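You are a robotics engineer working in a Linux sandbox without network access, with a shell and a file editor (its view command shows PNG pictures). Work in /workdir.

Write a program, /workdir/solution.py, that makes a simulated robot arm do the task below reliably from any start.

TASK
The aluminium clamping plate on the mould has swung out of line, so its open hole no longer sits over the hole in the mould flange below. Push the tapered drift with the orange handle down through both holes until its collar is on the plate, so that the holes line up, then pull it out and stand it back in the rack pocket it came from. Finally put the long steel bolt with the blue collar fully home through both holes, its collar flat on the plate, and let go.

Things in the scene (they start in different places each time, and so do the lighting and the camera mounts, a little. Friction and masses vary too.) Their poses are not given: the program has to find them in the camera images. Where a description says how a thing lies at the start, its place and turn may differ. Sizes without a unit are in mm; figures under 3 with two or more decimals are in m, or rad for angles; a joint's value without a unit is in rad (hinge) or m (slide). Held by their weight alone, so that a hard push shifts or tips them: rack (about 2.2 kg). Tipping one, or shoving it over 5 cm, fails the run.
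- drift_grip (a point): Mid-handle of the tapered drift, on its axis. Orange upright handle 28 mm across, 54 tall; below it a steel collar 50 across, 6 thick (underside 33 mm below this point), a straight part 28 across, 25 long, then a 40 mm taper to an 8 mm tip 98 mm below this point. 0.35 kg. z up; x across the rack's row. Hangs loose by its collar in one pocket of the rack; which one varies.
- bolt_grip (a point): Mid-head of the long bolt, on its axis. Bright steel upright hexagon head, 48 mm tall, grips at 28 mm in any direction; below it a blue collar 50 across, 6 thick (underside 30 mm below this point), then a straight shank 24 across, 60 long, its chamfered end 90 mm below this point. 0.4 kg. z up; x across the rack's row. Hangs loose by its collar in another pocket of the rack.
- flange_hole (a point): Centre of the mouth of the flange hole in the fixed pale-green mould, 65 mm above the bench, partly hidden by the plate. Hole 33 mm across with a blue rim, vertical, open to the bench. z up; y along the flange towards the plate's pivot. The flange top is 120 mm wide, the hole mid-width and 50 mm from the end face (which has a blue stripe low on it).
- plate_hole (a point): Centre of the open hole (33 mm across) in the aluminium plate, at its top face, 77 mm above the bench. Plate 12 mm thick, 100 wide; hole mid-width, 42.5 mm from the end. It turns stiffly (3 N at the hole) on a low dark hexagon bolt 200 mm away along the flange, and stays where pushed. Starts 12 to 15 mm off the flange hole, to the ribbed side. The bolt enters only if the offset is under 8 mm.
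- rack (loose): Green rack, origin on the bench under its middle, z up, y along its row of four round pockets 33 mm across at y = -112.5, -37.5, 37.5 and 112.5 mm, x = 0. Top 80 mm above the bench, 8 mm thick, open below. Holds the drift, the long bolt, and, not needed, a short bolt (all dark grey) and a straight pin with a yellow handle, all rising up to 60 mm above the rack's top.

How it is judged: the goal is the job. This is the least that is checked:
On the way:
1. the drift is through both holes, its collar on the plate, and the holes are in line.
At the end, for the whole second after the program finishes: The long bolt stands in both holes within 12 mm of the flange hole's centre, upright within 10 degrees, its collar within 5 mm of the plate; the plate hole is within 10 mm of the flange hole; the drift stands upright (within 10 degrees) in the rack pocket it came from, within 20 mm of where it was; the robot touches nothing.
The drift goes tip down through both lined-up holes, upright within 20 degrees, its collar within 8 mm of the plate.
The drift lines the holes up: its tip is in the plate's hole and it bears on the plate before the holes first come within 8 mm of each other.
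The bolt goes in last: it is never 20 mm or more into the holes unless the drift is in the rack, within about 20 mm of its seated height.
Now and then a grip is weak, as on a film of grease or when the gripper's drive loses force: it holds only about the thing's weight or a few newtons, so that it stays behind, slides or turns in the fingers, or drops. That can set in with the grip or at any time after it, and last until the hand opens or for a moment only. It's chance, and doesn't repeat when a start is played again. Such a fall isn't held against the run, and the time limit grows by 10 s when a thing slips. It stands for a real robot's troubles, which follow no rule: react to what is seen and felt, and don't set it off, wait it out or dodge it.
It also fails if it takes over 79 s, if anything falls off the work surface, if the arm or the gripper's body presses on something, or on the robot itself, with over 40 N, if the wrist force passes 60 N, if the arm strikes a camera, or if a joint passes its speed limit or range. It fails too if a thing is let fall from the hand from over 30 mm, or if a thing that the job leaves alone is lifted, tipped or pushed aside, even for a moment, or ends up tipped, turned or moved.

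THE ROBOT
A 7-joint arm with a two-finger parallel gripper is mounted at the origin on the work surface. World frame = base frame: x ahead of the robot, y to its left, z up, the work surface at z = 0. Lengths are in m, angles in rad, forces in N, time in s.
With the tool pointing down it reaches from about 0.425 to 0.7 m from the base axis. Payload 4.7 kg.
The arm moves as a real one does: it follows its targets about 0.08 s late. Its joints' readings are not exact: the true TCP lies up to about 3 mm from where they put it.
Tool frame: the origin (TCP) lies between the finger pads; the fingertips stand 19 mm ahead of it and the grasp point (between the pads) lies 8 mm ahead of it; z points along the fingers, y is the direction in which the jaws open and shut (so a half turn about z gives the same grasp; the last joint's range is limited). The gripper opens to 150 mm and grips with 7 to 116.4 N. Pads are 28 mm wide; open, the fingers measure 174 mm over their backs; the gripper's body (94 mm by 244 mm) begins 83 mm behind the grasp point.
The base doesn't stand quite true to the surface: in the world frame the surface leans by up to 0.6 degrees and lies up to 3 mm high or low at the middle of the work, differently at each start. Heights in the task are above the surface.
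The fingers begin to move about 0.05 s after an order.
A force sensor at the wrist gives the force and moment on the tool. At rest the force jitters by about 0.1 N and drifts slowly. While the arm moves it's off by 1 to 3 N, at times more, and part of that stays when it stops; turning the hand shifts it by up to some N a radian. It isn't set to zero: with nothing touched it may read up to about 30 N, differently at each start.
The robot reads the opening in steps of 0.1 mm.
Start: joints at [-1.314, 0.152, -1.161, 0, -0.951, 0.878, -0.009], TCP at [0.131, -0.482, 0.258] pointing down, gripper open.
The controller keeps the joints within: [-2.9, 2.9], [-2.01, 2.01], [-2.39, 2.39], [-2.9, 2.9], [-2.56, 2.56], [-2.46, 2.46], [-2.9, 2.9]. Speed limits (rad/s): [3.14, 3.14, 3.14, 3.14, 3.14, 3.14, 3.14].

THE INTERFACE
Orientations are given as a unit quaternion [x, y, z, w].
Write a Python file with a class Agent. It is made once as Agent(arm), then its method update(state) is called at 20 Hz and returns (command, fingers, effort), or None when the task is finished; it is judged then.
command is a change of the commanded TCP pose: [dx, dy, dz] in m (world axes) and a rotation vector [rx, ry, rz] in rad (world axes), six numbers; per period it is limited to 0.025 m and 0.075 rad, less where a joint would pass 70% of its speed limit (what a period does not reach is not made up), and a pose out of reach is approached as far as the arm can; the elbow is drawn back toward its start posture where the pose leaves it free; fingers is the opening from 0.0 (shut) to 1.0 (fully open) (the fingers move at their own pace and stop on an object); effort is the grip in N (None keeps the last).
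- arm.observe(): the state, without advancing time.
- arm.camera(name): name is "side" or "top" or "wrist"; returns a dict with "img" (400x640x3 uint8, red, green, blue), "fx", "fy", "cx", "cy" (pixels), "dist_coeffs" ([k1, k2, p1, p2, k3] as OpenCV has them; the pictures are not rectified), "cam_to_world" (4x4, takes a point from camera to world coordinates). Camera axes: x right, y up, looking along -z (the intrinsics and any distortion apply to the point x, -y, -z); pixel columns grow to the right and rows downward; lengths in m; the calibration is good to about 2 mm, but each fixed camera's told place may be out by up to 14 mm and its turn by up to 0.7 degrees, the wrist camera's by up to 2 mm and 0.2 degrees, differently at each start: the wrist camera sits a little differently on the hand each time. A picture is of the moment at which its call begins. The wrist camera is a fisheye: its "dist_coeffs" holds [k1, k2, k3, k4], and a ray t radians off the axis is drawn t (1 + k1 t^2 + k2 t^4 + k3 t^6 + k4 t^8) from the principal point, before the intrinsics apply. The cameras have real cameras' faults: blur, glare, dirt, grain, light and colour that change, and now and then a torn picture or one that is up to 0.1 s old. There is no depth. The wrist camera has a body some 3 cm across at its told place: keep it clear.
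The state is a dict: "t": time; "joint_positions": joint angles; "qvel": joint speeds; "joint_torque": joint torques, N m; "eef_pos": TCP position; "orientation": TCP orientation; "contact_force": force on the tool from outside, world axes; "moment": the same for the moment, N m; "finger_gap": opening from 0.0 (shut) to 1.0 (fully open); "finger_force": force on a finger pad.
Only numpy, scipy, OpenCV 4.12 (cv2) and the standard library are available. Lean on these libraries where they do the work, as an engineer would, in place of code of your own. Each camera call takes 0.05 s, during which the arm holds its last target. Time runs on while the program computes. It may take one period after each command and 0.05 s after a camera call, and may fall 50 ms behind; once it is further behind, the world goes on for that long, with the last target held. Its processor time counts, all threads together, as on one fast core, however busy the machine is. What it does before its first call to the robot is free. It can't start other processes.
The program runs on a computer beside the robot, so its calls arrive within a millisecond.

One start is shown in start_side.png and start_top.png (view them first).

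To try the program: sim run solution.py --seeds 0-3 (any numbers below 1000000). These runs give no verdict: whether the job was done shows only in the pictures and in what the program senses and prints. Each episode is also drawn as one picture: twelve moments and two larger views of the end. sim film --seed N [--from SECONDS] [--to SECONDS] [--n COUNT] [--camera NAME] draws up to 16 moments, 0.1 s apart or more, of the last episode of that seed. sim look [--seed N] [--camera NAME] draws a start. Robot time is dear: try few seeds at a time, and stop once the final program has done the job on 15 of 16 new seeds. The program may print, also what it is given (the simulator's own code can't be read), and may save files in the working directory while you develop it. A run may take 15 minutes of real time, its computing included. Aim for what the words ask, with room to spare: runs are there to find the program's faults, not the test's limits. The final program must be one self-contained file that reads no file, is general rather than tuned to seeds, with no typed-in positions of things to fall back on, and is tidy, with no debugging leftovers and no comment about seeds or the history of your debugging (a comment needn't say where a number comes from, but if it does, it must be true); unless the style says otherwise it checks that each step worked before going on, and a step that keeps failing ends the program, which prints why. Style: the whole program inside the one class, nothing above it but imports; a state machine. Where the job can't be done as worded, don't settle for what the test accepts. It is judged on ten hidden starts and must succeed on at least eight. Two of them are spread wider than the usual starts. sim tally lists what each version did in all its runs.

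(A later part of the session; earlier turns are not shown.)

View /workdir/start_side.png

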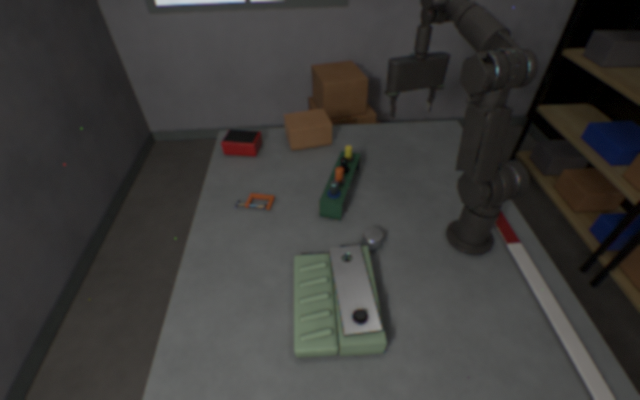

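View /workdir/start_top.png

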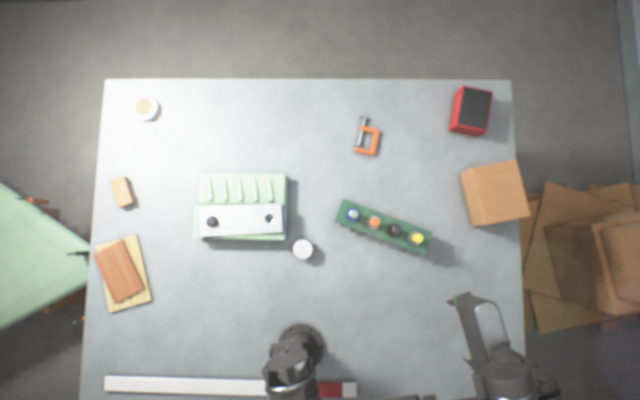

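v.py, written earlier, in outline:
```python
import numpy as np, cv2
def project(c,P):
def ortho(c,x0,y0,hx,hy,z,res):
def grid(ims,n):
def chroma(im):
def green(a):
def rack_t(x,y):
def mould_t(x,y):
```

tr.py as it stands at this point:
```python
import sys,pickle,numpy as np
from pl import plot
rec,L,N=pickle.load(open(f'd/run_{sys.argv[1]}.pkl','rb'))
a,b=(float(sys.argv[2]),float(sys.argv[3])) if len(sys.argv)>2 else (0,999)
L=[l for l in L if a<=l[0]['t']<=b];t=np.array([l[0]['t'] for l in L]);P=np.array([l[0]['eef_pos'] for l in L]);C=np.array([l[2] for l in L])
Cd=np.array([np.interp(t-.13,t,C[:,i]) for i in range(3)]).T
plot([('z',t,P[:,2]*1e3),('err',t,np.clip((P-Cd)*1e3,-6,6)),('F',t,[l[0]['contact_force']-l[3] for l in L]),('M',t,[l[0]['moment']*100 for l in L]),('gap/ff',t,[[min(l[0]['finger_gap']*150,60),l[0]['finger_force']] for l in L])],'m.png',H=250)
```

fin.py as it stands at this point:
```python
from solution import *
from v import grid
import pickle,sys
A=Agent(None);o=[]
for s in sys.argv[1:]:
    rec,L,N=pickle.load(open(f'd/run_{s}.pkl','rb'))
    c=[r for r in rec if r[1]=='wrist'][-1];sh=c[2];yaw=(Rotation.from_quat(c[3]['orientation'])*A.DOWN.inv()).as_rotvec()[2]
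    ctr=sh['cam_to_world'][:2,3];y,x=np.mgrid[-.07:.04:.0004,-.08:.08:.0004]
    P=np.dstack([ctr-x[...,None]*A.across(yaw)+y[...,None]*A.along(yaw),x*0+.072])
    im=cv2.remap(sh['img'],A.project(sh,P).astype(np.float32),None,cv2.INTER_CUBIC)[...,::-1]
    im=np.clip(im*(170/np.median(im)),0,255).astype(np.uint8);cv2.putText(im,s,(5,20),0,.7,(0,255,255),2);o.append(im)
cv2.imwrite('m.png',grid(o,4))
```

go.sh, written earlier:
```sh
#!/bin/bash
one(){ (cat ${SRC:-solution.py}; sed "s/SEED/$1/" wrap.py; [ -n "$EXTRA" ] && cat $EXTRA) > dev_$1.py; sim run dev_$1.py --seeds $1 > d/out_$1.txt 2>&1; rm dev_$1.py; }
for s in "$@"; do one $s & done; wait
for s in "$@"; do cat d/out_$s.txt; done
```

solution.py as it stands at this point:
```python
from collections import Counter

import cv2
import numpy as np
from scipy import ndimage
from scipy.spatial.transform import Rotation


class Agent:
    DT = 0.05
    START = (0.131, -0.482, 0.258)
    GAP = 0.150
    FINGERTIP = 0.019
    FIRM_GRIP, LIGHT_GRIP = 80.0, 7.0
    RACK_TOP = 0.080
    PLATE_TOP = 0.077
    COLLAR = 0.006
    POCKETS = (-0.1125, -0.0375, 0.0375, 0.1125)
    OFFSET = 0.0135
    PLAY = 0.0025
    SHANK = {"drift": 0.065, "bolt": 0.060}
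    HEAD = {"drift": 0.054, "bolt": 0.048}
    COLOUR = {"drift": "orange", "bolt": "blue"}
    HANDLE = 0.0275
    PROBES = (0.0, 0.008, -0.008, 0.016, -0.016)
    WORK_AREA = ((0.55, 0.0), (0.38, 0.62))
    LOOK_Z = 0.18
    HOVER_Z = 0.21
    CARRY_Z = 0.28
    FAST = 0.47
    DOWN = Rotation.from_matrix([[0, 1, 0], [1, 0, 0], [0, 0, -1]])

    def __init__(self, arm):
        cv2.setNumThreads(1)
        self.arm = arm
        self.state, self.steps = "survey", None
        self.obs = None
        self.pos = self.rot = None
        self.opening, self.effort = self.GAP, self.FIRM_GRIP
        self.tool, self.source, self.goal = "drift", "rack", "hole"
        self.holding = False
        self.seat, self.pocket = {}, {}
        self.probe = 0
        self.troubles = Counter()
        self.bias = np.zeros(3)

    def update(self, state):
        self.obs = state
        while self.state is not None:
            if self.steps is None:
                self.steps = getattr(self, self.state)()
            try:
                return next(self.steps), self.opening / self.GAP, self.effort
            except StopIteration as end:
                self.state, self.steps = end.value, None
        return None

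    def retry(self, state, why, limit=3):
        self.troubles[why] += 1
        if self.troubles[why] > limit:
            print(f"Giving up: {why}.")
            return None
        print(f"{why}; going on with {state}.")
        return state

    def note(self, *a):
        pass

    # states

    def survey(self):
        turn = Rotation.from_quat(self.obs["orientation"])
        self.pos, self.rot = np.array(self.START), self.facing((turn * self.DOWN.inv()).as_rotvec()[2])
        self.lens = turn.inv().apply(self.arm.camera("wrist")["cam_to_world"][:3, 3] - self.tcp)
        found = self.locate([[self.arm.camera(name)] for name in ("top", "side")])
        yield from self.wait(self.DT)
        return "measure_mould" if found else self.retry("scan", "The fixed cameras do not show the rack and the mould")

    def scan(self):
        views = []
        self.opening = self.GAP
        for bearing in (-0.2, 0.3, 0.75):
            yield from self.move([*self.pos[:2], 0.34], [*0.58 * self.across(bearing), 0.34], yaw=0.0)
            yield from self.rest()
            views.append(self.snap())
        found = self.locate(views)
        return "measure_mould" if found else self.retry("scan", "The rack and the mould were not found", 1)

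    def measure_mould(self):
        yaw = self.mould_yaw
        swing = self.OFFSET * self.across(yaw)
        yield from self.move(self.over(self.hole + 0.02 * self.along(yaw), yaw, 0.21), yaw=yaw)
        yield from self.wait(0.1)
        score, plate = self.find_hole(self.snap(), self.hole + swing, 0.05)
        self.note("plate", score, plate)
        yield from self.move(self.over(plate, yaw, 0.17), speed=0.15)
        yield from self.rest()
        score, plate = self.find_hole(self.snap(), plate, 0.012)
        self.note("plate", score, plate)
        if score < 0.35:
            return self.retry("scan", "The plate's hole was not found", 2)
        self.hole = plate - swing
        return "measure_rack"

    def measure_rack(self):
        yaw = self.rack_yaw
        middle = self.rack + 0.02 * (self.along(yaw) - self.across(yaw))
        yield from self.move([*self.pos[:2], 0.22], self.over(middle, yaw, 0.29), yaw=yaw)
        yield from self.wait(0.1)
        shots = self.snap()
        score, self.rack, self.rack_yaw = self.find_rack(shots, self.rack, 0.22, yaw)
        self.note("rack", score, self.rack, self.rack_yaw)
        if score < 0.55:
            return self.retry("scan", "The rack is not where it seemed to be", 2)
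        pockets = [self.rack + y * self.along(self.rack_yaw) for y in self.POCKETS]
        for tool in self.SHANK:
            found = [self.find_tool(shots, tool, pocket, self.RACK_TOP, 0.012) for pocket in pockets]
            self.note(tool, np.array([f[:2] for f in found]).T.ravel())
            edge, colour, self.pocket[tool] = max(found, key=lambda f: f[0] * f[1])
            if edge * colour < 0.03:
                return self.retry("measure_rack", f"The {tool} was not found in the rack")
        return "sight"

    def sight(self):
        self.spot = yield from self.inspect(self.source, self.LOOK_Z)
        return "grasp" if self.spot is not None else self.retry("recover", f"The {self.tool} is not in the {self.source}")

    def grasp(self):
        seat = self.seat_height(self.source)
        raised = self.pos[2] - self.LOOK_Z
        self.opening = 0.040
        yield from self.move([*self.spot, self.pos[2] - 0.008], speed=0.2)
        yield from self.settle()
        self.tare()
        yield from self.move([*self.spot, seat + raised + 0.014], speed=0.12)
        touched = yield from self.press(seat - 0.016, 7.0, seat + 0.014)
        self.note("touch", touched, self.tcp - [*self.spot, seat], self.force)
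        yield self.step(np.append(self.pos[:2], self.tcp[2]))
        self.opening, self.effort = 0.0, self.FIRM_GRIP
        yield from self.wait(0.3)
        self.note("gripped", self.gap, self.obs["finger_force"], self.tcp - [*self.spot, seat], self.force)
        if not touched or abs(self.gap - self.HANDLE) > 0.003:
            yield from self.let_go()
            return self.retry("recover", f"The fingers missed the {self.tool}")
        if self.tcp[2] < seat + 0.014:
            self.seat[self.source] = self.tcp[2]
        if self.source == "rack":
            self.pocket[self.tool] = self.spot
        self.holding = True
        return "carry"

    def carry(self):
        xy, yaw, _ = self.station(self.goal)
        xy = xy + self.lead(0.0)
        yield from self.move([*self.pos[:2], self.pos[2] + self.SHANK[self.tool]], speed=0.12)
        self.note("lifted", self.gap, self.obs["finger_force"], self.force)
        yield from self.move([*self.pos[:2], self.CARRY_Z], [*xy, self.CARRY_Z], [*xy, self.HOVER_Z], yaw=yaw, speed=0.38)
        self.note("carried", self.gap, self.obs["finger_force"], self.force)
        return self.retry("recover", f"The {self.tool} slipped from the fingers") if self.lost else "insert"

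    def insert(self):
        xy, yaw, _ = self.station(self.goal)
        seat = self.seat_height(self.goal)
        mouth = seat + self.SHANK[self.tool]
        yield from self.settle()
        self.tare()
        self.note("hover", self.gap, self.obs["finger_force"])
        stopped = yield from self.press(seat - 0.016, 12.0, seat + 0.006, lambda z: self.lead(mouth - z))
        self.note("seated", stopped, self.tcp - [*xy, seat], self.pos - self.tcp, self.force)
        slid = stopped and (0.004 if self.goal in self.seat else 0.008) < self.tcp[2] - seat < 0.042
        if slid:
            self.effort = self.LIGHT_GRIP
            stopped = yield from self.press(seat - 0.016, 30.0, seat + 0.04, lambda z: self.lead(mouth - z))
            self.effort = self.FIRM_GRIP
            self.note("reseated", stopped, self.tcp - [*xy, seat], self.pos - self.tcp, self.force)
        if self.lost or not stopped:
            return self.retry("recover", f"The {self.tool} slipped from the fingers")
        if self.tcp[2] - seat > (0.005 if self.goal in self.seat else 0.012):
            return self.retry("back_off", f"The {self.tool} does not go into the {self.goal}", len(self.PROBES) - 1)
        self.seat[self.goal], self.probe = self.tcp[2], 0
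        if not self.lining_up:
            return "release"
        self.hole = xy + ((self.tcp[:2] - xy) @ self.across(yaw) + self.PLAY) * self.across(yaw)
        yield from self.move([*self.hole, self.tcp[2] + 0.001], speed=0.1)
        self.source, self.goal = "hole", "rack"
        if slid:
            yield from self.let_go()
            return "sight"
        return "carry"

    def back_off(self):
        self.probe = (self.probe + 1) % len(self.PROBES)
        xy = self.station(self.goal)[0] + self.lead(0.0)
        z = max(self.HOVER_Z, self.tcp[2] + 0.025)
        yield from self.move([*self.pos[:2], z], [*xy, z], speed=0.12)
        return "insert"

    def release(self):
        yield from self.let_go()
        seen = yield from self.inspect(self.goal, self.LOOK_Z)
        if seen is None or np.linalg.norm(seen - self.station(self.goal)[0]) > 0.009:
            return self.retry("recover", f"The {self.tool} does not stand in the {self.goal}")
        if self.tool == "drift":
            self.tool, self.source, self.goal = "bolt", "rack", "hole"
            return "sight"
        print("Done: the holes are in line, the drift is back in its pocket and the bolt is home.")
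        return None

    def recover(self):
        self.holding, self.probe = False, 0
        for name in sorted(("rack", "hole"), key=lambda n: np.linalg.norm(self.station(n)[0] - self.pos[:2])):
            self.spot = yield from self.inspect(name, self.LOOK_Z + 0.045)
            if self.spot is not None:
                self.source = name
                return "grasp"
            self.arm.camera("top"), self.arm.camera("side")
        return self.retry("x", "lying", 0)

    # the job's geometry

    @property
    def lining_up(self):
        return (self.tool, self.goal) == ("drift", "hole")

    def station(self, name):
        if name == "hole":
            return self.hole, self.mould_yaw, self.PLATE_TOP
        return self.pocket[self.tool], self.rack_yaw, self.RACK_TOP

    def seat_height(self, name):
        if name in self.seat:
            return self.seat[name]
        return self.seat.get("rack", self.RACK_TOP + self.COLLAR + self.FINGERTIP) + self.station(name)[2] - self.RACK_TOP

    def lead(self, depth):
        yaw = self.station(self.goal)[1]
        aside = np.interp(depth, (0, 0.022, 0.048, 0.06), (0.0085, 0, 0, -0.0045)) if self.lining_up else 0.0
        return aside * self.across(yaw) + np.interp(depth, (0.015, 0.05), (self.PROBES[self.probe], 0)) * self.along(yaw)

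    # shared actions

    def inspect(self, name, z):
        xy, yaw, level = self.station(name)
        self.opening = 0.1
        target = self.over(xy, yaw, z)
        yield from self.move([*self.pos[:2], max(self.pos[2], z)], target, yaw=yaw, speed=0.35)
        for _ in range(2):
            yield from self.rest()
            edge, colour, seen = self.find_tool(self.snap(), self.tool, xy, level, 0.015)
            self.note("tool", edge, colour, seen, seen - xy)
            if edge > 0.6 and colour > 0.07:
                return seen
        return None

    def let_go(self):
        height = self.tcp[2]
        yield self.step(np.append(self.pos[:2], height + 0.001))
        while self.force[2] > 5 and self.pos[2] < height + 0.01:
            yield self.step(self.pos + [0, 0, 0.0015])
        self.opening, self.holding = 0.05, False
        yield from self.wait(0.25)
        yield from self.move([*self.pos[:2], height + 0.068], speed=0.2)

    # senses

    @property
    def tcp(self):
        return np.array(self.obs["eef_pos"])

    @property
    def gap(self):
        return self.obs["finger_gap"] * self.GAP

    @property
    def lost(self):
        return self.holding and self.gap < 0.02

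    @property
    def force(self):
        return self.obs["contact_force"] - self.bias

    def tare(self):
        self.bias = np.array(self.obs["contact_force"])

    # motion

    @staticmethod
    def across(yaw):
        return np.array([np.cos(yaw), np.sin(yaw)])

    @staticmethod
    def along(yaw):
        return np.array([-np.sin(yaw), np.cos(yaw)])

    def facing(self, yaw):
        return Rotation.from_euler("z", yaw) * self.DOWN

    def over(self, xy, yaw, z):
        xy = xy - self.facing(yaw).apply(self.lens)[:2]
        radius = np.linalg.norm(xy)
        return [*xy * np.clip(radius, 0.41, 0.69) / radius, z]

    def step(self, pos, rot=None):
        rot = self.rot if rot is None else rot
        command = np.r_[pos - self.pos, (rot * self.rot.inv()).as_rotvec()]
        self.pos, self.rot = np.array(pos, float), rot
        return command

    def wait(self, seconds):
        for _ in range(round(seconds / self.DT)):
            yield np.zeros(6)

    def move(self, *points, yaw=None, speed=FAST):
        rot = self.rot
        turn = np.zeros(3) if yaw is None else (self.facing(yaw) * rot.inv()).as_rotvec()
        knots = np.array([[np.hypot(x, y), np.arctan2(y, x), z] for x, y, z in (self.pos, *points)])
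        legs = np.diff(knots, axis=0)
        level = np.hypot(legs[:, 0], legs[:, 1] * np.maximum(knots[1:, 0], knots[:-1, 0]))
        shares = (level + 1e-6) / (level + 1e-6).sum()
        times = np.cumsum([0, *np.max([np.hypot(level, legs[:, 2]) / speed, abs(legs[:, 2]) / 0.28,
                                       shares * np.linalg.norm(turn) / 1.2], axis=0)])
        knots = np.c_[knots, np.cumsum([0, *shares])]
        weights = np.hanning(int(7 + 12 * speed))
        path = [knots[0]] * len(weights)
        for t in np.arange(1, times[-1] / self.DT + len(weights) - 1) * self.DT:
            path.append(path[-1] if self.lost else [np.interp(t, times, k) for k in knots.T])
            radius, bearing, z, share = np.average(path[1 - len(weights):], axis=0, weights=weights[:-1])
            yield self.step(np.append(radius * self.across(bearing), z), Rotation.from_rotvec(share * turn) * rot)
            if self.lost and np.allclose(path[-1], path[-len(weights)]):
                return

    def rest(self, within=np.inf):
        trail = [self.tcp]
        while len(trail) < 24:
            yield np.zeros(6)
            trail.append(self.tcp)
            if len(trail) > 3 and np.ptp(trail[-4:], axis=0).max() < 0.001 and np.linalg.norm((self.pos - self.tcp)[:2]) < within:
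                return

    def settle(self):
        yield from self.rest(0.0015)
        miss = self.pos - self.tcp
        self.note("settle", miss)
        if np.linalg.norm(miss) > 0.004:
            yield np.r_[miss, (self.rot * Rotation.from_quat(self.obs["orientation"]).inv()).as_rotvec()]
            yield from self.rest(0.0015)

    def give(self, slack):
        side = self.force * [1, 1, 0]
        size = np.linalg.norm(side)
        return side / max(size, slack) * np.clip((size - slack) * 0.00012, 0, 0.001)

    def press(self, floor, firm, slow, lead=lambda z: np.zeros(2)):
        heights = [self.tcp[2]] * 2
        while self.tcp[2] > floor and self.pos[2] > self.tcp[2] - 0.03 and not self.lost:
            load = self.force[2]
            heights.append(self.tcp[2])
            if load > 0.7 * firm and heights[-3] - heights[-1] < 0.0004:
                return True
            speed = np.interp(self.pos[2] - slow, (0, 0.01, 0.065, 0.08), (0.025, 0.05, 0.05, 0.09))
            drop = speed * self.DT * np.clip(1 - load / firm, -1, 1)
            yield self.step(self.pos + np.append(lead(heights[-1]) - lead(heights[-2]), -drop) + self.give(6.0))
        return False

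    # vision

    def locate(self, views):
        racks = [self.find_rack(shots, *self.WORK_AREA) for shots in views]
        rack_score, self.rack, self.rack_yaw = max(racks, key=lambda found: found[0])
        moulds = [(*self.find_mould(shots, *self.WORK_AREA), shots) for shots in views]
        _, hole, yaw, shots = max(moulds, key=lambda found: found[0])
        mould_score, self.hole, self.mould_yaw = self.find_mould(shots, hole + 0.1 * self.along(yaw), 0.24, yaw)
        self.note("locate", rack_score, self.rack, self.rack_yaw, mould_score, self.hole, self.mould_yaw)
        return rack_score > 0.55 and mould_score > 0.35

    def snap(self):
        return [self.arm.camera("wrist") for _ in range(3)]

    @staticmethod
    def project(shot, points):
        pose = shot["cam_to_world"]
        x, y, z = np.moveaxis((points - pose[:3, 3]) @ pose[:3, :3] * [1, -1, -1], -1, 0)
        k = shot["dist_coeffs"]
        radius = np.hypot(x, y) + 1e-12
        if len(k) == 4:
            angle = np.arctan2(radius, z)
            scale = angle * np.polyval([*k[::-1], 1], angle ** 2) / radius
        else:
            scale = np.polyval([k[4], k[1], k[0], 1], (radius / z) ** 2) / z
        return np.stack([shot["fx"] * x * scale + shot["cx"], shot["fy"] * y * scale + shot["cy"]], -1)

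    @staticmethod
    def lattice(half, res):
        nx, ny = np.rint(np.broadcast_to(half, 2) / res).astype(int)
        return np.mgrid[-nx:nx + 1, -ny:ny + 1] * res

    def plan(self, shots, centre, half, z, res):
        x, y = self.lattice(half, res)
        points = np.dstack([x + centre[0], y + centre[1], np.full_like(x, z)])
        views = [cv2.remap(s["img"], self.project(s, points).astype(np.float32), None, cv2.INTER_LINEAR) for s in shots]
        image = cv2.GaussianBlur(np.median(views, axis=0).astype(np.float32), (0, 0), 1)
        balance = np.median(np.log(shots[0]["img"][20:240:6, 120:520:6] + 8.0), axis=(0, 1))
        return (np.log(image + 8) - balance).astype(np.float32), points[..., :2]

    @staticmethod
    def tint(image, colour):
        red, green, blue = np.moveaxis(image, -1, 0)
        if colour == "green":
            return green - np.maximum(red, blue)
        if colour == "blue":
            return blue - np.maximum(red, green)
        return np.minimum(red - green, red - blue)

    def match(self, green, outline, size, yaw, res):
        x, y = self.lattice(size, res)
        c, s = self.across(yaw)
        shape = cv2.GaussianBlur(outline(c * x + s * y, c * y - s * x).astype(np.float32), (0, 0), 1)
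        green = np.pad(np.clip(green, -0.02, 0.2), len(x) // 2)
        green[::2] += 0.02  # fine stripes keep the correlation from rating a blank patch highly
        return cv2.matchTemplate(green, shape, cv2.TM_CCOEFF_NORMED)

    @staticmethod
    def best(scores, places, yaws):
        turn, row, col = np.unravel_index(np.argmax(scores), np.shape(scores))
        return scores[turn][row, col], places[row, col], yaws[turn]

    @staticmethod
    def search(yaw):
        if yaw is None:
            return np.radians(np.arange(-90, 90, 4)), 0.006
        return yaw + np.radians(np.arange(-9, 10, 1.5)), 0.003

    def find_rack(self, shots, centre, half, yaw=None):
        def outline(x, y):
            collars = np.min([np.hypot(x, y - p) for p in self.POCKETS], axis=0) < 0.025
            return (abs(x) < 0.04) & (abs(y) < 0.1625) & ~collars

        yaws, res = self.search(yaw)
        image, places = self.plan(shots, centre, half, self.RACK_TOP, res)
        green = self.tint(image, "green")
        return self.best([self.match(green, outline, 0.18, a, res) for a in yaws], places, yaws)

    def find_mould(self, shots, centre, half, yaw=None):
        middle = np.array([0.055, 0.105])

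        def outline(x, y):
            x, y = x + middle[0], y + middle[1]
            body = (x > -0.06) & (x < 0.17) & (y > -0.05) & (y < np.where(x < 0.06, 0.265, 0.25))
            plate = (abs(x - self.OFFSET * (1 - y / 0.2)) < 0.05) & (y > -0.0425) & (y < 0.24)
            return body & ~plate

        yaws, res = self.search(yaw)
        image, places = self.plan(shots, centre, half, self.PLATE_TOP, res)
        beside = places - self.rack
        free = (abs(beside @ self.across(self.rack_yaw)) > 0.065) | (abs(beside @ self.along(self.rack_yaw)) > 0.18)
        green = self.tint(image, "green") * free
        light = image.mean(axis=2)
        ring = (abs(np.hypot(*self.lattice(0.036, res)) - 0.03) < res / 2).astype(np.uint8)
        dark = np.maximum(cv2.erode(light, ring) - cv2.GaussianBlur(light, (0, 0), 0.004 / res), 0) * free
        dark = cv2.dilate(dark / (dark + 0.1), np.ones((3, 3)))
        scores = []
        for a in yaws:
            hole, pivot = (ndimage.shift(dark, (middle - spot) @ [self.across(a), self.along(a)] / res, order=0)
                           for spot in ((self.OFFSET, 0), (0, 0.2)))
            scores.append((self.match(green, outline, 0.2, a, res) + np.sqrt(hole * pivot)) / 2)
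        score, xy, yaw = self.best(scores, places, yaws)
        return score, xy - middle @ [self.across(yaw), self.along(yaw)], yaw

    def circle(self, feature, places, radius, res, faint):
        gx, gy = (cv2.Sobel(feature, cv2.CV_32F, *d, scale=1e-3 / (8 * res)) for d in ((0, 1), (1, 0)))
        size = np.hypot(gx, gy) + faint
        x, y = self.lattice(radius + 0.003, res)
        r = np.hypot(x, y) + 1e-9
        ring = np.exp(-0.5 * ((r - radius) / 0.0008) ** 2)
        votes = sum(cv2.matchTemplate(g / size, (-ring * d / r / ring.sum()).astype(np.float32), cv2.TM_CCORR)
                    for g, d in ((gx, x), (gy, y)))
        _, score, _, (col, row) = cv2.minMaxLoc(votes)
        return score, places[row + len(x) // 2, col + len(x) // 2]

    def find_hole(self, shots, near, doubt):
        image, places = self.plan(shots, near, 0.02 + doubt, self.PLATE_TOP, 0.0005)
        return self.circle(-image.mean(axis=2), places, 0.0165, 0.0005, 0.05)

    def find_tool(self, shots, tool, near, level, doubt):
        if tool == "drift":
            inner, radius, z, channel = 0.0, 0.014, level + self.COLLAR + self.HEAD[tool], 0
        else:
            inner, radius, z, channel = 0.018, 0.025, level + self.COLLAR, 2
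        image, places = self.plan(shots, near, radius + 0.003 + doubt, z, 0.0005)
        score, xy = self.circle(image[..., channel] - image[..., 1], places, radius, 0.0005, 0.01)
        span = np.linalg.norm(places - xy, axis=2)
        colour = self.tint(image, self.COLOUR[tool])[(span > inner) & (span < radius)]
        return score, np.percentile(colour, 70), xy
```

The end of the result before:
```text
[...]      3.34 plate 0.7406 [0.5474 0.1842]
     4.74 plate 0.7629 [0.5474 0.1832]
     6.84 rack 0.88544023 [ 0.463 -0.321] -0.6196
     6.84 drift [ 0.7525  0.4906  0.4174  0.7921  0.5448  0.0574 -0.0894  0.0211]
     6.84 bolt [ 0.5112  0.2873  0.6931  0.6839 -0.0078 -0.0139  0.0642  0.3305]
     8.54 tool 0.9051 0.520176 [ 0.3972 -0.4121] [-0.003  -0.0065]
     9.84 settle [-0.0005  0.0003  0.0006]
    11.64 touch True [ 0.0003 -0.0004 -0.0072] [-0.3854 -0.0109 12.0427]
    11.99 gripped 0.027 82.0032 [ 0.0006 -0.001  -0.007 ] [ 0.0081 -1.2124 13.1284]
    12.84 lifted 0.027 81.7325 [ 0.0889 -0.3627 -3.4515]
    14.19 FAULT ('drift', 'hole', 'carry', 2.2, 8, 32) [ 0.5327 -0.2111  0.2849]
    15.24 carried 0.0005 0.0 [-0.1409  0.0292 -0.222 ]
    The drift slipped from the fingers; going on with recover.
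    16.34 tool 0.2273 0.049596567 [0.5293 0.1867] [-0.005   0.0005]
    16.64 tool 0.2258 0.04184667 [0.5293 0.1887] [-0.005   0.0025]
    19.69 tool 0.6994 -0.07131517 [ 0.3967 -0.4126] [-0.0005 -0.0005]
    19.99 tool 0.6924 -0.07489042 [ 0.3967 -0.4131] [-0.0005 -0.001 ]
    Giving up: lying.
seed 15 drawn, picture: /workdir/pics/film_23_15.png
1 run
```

```bash
cd /workdir; python3 -c "
from v import *
import pickle
o=[]
for s in (14,15):
  rec,L,N=pickle.load(open(f'd/run_{s}.pkl','rb'))
  R=[r for r in rec if r[0]=='recover']
  o+=[[r for r in R if r[1]==n][i][2]['img'][...,::-1] for n,i in (('top',-1),('side',-1),('wrist',0))]
cv2.imwrite('m2.png',grid(o,3))"; python3 tr.py 14 14 31
```

View /workdir/m2.png

View /workdir/m.png

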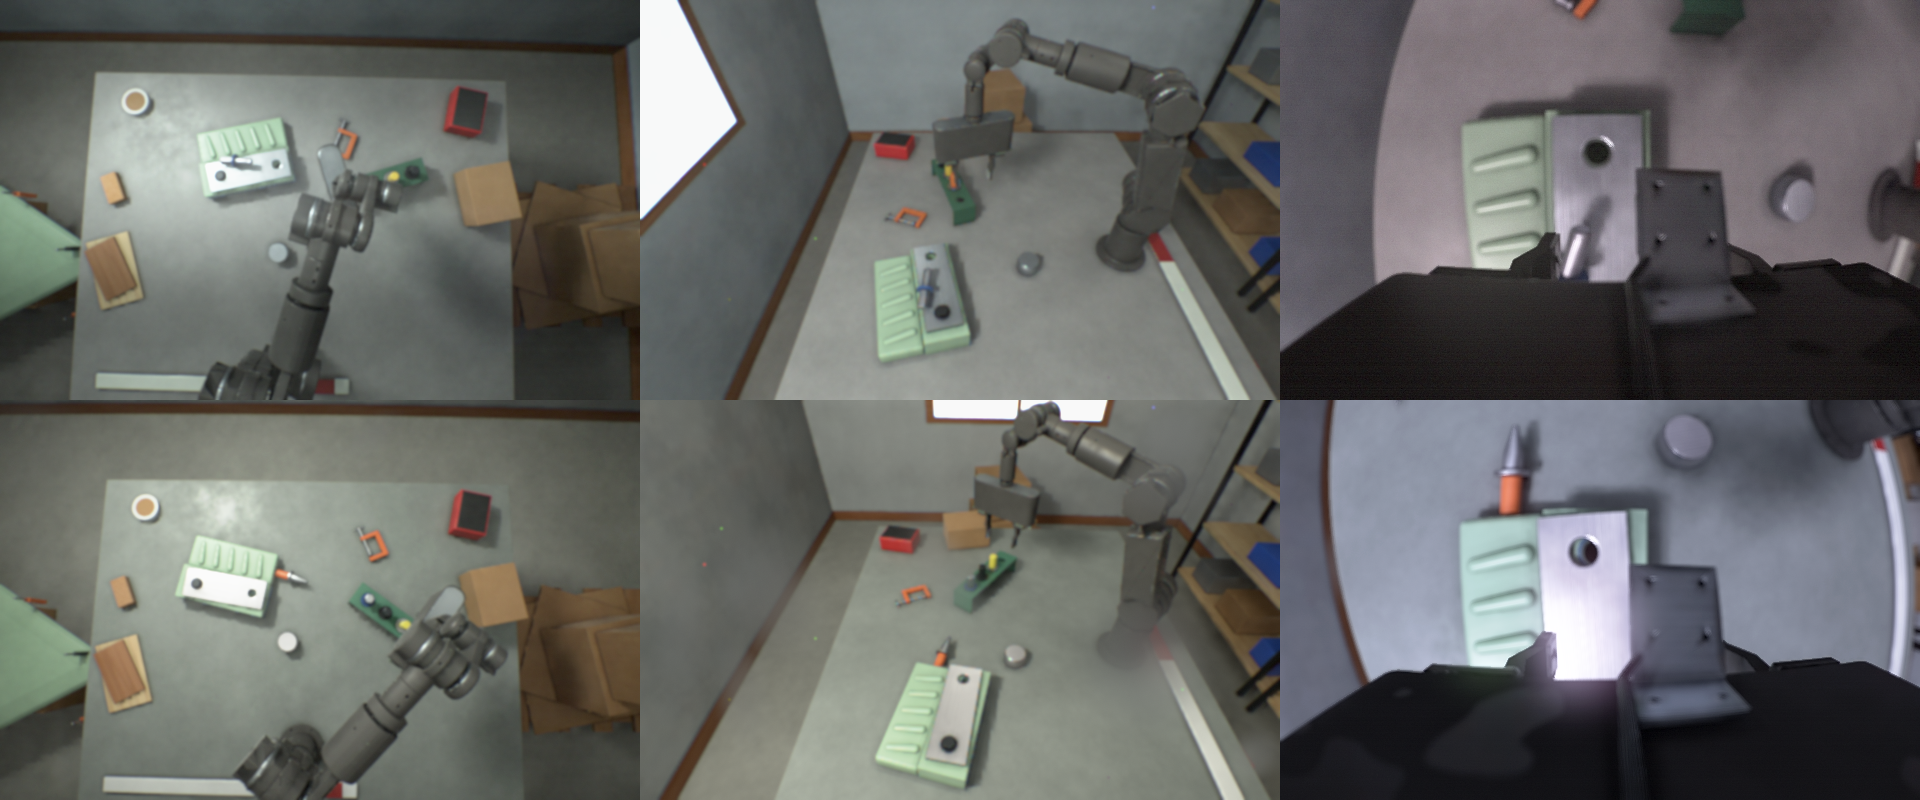

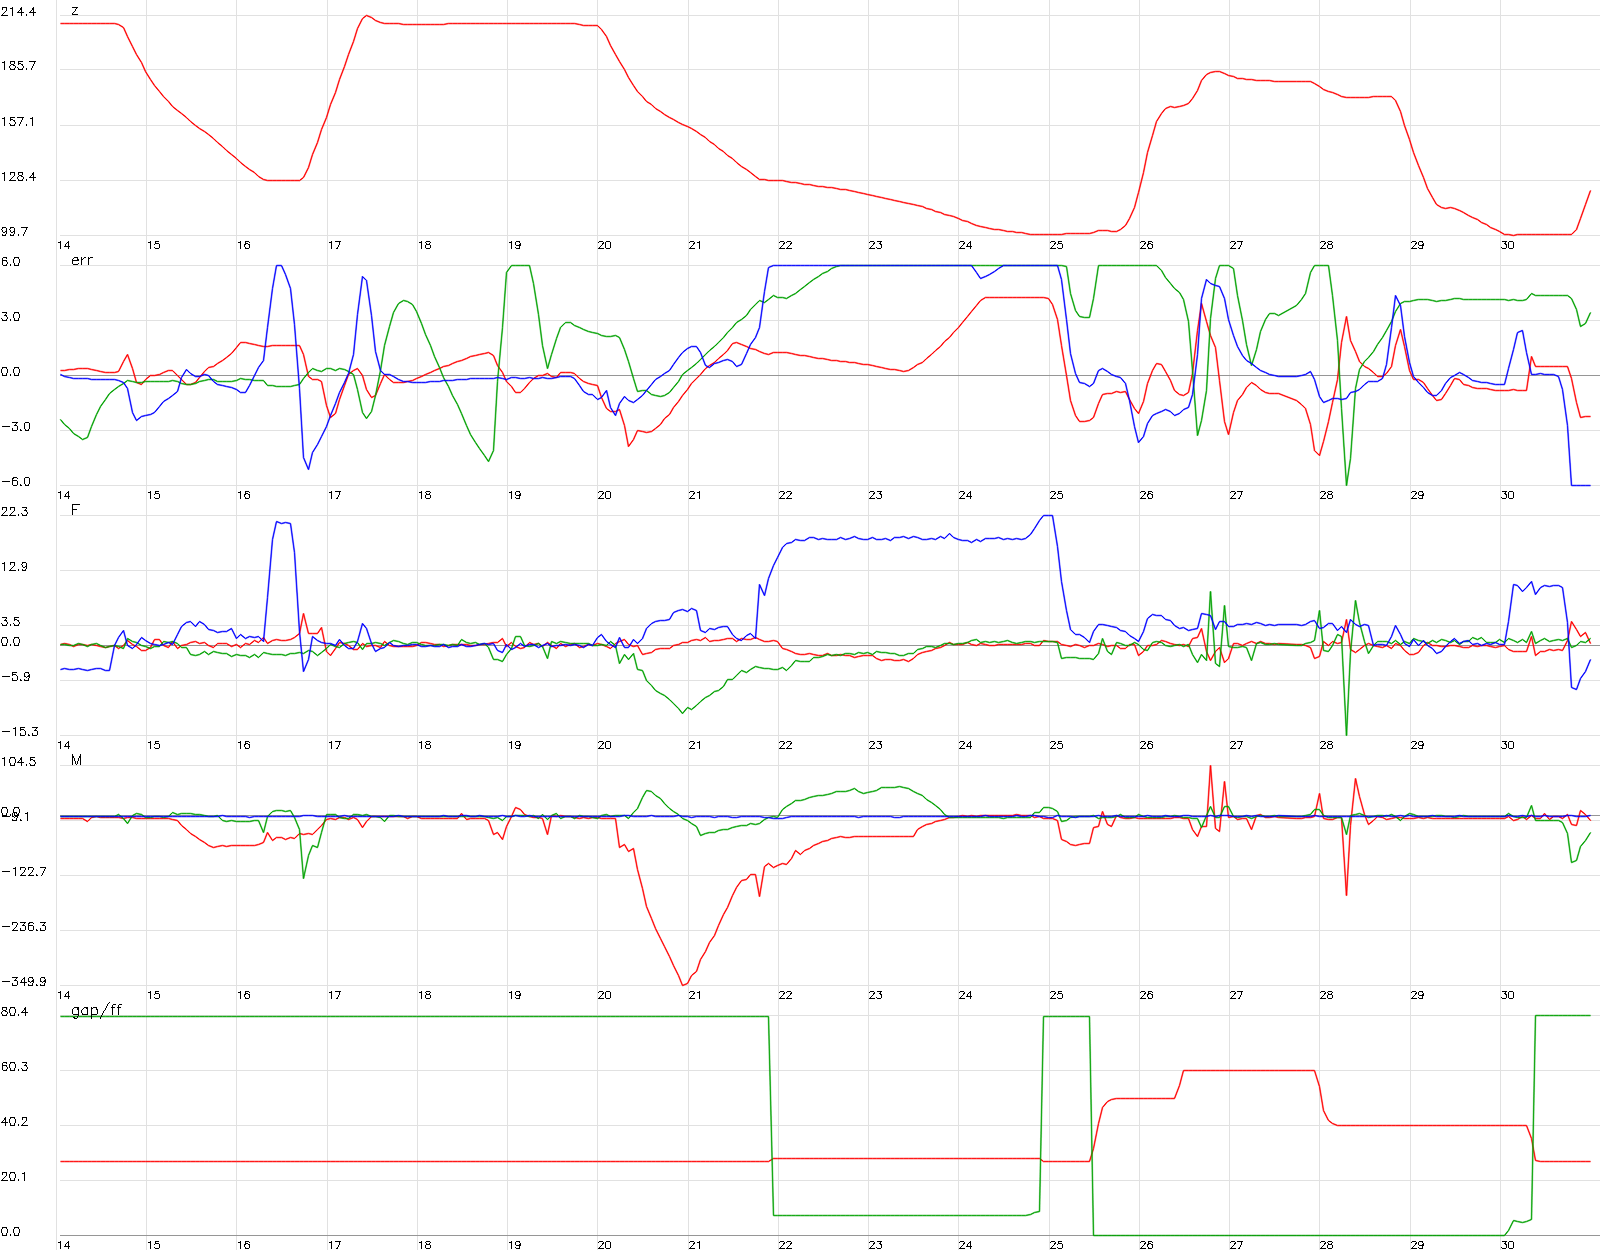

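```bash
cd /workdir; python3 - <<'E'
s=open('solution.py').read()
a=s.index("        slid = stopped and");b=s.index("        if self.lost or not stopped")
s=s[:a]+'''        if stopped and (0.004 if self.goal in self.seat else 0.008) < self.tcp[2] - seat < 0.042:
            print(f"The {self.tool} stopped short; sliding the fingers down to its collar.")
            self.opening, self.holding = 0.034, False
            yield self.step(np.append(self.pos[:2], self.tcp[2]))
            yield from self.wait(0.3)
            stopped = yield from self.press(seat - 0.016, 20.0, seat + 0.006, lambda z: self.lead(mouth - z))
            yield from self.close()
            self.note("reseated", stopped, self.tcp - [*xy, seat], self.pos - self.tcp, self.force)
'''+s[b:]
s=s.replace('''        if slid:
            yield from self.let_go()
            return "sight"
''','')
s=s.replace('''        yield self.step(np.append(self.pos[:2], self.tcp[2]))
        self.opening, self.effort = 0.0, self.FIRM_GRIP
        yield from self.wait(0.3)
''','''        yield from self.close()
''').replace('''        self.holding = True
        return "carry"''','''        return "carry"''')
s=s.replace('''    def let_go(self):
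''','''    def close(self):
        yield self.step(np.append(self.pos[:2], self.tcp[2]))
        self.opening, self.holding = 0.0, True
        yield from self.wait(0.3)

    def let_go(self):
''')
s=s.replace("FIRM_GRIP, LIGHT_GRIP = 80.0, 7.0","GRIP = 80.0").replace("self.opening, self.effort = self.GAP, self.FIRM_GRIP","self.opening = self.GAP").replace("self.effort","self.GRIP")
a=s.index("    def rest(self");b=s.index("    def give(")
s=s[:a]+'''    def rest(self, within=np.inf):
        trail = [self.tcp]
        while len(trail) < 40:
            yield np.zeros(6)
            trail.append(self.tcp)
            miss = self.pos - self.tcp
            if len(trail) > 3 and np.ptp(trail[-4:], axis=0).max() < 0.001 and np.linalg.norm(miss[:2]) < within:
                return
            if len(trail) > 14 and np.ptp(trail[-14:], axis=0).max() < 0.0007:
                self.note("CORRECT", miss)
                yield np.r_[miss, (self.rot * Rotation.from_quat(self.obs["orientation"]).inv()).as_rotvec()]
                yield from self.wait(0.5)
                return

'''+s[b:]
s=s.replace("self.settle()","self.rest(0.0016)")
open('solution.py','w').write(s)
E
python3 -c "
import pickle,numpy as np,glob
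for f in sorted(glob.glob('d/run_*.pkl')):
  rec,L,N=pickle.load(open(f,'rb'))
  H=[l[0] for l in L if l[1] in('carry','insert','lift')]
  ff=np.array([h['finger_force'] for h in H]);g=np.array([h['finger_gap']*150 for h in H])
  print(f,ff.min().round(1),ff.max().round(1),g.min().round(2),g.max().round(2))
"; ./go.sh 100 101 102 103 104 105 106 107 | grep -E "seed.*ran|peaks|Giving|going on|short|CORR|Done|seated|Trace" | cut -c1-130
```

```text
d/run_1.pkl 79.9 83.9 26.97 26.97
d/run_10.pkl 80.0 86.3 26.97 26.97
d/run_11.pkl 79.7 85.9 26.97 26.97
d/run_12.pkl 80.2 86.7 26.97 26.97
d/run_13.pkl 0.0 85.0 0.5 30.0
d/run_14.pkl 0.0 81.9 0.5 50.04
d/run_15.pkl 0.0 82.2 0.5 32.01
d/run_18.pkl 80.1 84.4 26.97 26.97
d/run_2.pkl 80.3 83.5 26.97 26.97
d/run_3.pkl 80.0 85.3 26.97 26.97
d/run_5.pkl 80.6 83.6 26.97 26.97
d/run_6.pkl 79.4 84.2 26.97 26.97
d/run_7.pkl 81.1 85.3 26.97 26.97
d/run_8.pkl 80.1 84.9 26.97 26.97
d/run_9.pkl 79.4 84.4 26.97 26.97
seed 100: ran (40.51 s, 0.21 s of it while the program computed)
  peaks (forces smoothed over 0.04 s; joint_speed as a share of its limit): {'wrist_N': 15.66, 'joint_speed': 0.38}
    17.61 seated True [-0.0021 -0.0008  0.0003] [-0.0023  0.0019 -0.0009] [ 3.4267 -1.0227 10.4336]
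    23.91 seated True [ 0.0003 -0.0003  0.    ] [-0.0003  0.0003 -0.0036] [-0.2534  0.4882 12.1024]
    36.96 seated True [ 0.0006 -0.0006 -0.0001] [-0.0006  0.0006 -0.0029] [-1.7577 -0.6769 12.6535]
    Done: the holes are in line, the drift is back in its pocket and the bolt is home.
seed 101: ran (39.86 s, 0.21 s of it while the program computed)
  peaks (forces smoothed over 0.04 s; joint_speed as a share of its limit): {'wrist_N': 14.48, 'joint_speed': 0.26}
    16.76 seated True [-0.0013 -0.0007  0.0002] [-0.0032  0.0004  0.0005] [ 3.4479  0.1798 11.1629]
    22.66 seated True [ 0.0005 -0.0005  0.0001] [-0.0005  0.0005 -0.0016] [-0.6653 -0.1735  9.027 ]
    36.11 seated True [ 0.0005 -0.0003  0.0001] [-0.0005  0.0003 -0.0026] [-0.9659 -0.3033  9.3069]
    Done: the holes are in line, the drift is back in its pocket and the bolt is home.
seed 102: ran (36.92 s, 0.22 s of it while the program computed)
  peaks (forces smoothed over 0.04 s; joint_speed as a share of its limit): {'wrist_N': 19.12, 'joint_speed': 0.35}
    15.57 seated True [-0.0022 -0.0014  0.0014] [-0.0023  0.0019 -0.0018] [ 2.7274 -1.9726 15.8685]
    21.42 seated True [ 0.0006 -0.0003  0.    ] [-0.0006  0.0003 -0.0028] [-0.6159 -0.5049 13.4608]
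    33.42 seated True [ 0.0006 -0.0004 -0.0001] [-0.0006  0.0004 -0.0027] [-0.3833 -0.8755 13.1019]
    Done: the holes are in line, the drift is back in its pocket and the bolt is home.
seed 103: ran (38.62 s, 0.22 s of it while the program computed)
  peaks (forces smoothed over 0.04 s; joint_speed as a share of its limit): {'wrist_N': 15.12, 'joint_speed': 0.26}
    16.02 seated True [-0.0013 -0.0007  0.0005] [-0.003  -0.0003  0.0018] [3.7378 0.9224 9.3943]
    21.92 seated True [ 0.0006 -0.0004  0.0001] [-0.0006  0.0004 -0.0022] [-1.1407 -0.399  11.8003]
    35.02 seated True [ 0.0005 -0.0004  0.    ] [-0.0005  0.0004 -0.0029] [-0.6276  0.2045 11.751 ]
    Done: the holes are in line, the drift is back in its pocket and the bolt is home.
seed 104: ran (38.45 s, 0.2 s of it while the program computed)
  peaks (forces smoothed over 0.04 s; joint_speed as a share of its limit): {'wrist_N': 19.45, 'joint_speed': 0.54}
    16.80 seated True [-0.0035 -0.0008  0.0022] [-0.001   0.0016 -0.0002] [ 0.628  -2.6286 18.4918]
    23.05 seated True [ 0.0007 -0.0004  0.    ] [-0.0007  0.0004 -0.0023] [-1.9743  1.061  13.7679]
    34.85 seated True [0.0004 0.     0.    ] [-0.0004 -0.     -0.0019] [-0.8318 -0.7139 12.0402]
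    Done: the holes are in line, the drift is back in its pocket and the bolt is home.
seed 105: ran (39.38 s, 0.18 s of it while the program computed)
  peaks (forces smoothed over 0.04 s; joint_speed as a share of its limit): {'wrist_N': 19.91, 'joint_speed': 0.3}
    17.08 seated True [-0.0004 -0.0018 -0.0006] [-0.0027  0.0013 -0.0028] [ 4.643  -3.8062 10.8151]
    23.73 seated True [ 0.0007 -0.0003 -0.    ] [-0.0007  0.0003 -0.0026] [-1.4545  1.3305 15.7678]
    35.88 seated True [ 0.0005 -0.0005 -0.0002] [-0.0005  0.0005 -0.0027] [-1.2129 -0.843  13.1741]
    Done: the holes are in line, the drift is back in its pocket and the bolt is home.
seed 106: ran (38.45 s, 0.2 s of it while the program computed)
  peaks (forces smoothed over 0.04 s; joint_speed as a share of its limit): {'wrist_N': 14.21, 'joint_speed': 0.26}
    16.50 seated True [-0.0021 -0.0023  0.0011] [-0.0024  0.0023  0.0003] [ 2.4236 -0.7659 14.8513]
    22.15 seated True [ 0.0006 -0.0003  0.0001] [-0.0006  0.0003 -0.0029] [-1.1911 -0.1704  8.6897]
    34.95 seated True [ 0.0005 -0.0004  0.0001] [-0.0005  0.0004 -0.0021] [-0.6344 -0.5961  8.4032]
    Done: the holes are in line, the drift is back in its pocket and the bolt is home.
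seed 107: ran (39.86 s, 0.21 s of it while the program computed)
  peaks (forces smoothed over 0.04 s; joint_speed as a share of its limit): {'wrist_N': 17.69, 'joint_speed': 0.4}
    15.51 seated True [-0.0004 -0.0012 -0.0007] [-0.0041  0.0006 -0.001 ] [ 3.5131  0.1963 11.5785]
    21.06 seated True [ 0.0007 -0.0012  0.    ] [-0.0007  0.0012 -0.0023] [-2.625   0.4423 16.0116]
    27.11 CORRECT [0.0002 0.0022 0.0006]
    35.06 seated True [0.0008 0.0017 0.0047] [-0.0008 -0.0017 -0.0026] [-1.3439 -0.23   11.4964]
    The bolt stopped short; sliding the fingers down to its collar.
    36.21 reseated True [ 0.0012  0.0017 -0.0002] [-0.0012 -0.0017 -0.    ] [ 0.9139  0.4737 16.0439]
    Done: the holes are in line, the drift is back in its pocket and the bolt is home.
```

```bash
cd /workdir; python3 tr.py 107 24 39; cp m.png m2.png; python3 fin.py 100 101 102 103 104 105 106 107;python3 -c "
import pickle,numpy as np,glob
for f in sorted(glob.glob('d/run_10?.pkl')):
  rec,L,N=pickle.load(open(f,'rb'))
  H=[l[0] for l in L if l[1] in('carry','insert','lift')]
  ff=np.array([h['finger_force'] for h in H]);g=np.array([h['finger_gap']*150 for h in H])
  print(f,ff.min().round(1),ff.max().round(1),g.min().round(2),g.max().round(2))
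"
```

View /workdir/m2.png

View /workdir/m.png

```text
d/run_100.pkl 79.8 84.1 26.97 26.97
d/run_101.pkl 80.0 84.1 26.97 26.97
d/run_102.pkl 80.7 86.8 26.97 26.97
d/run_103.pkl 80.2 84.5 26.97 26.97
d/run_104.pkl 80.5 85.2 26.97 26.97
d/run_105.pkl 79.6 85.5 26.97 26.97
d/run_106.pkl 80.3 83.7 26.97 26.97
d/run_107.pkl 0.0 84.9 26.97 34.03
```

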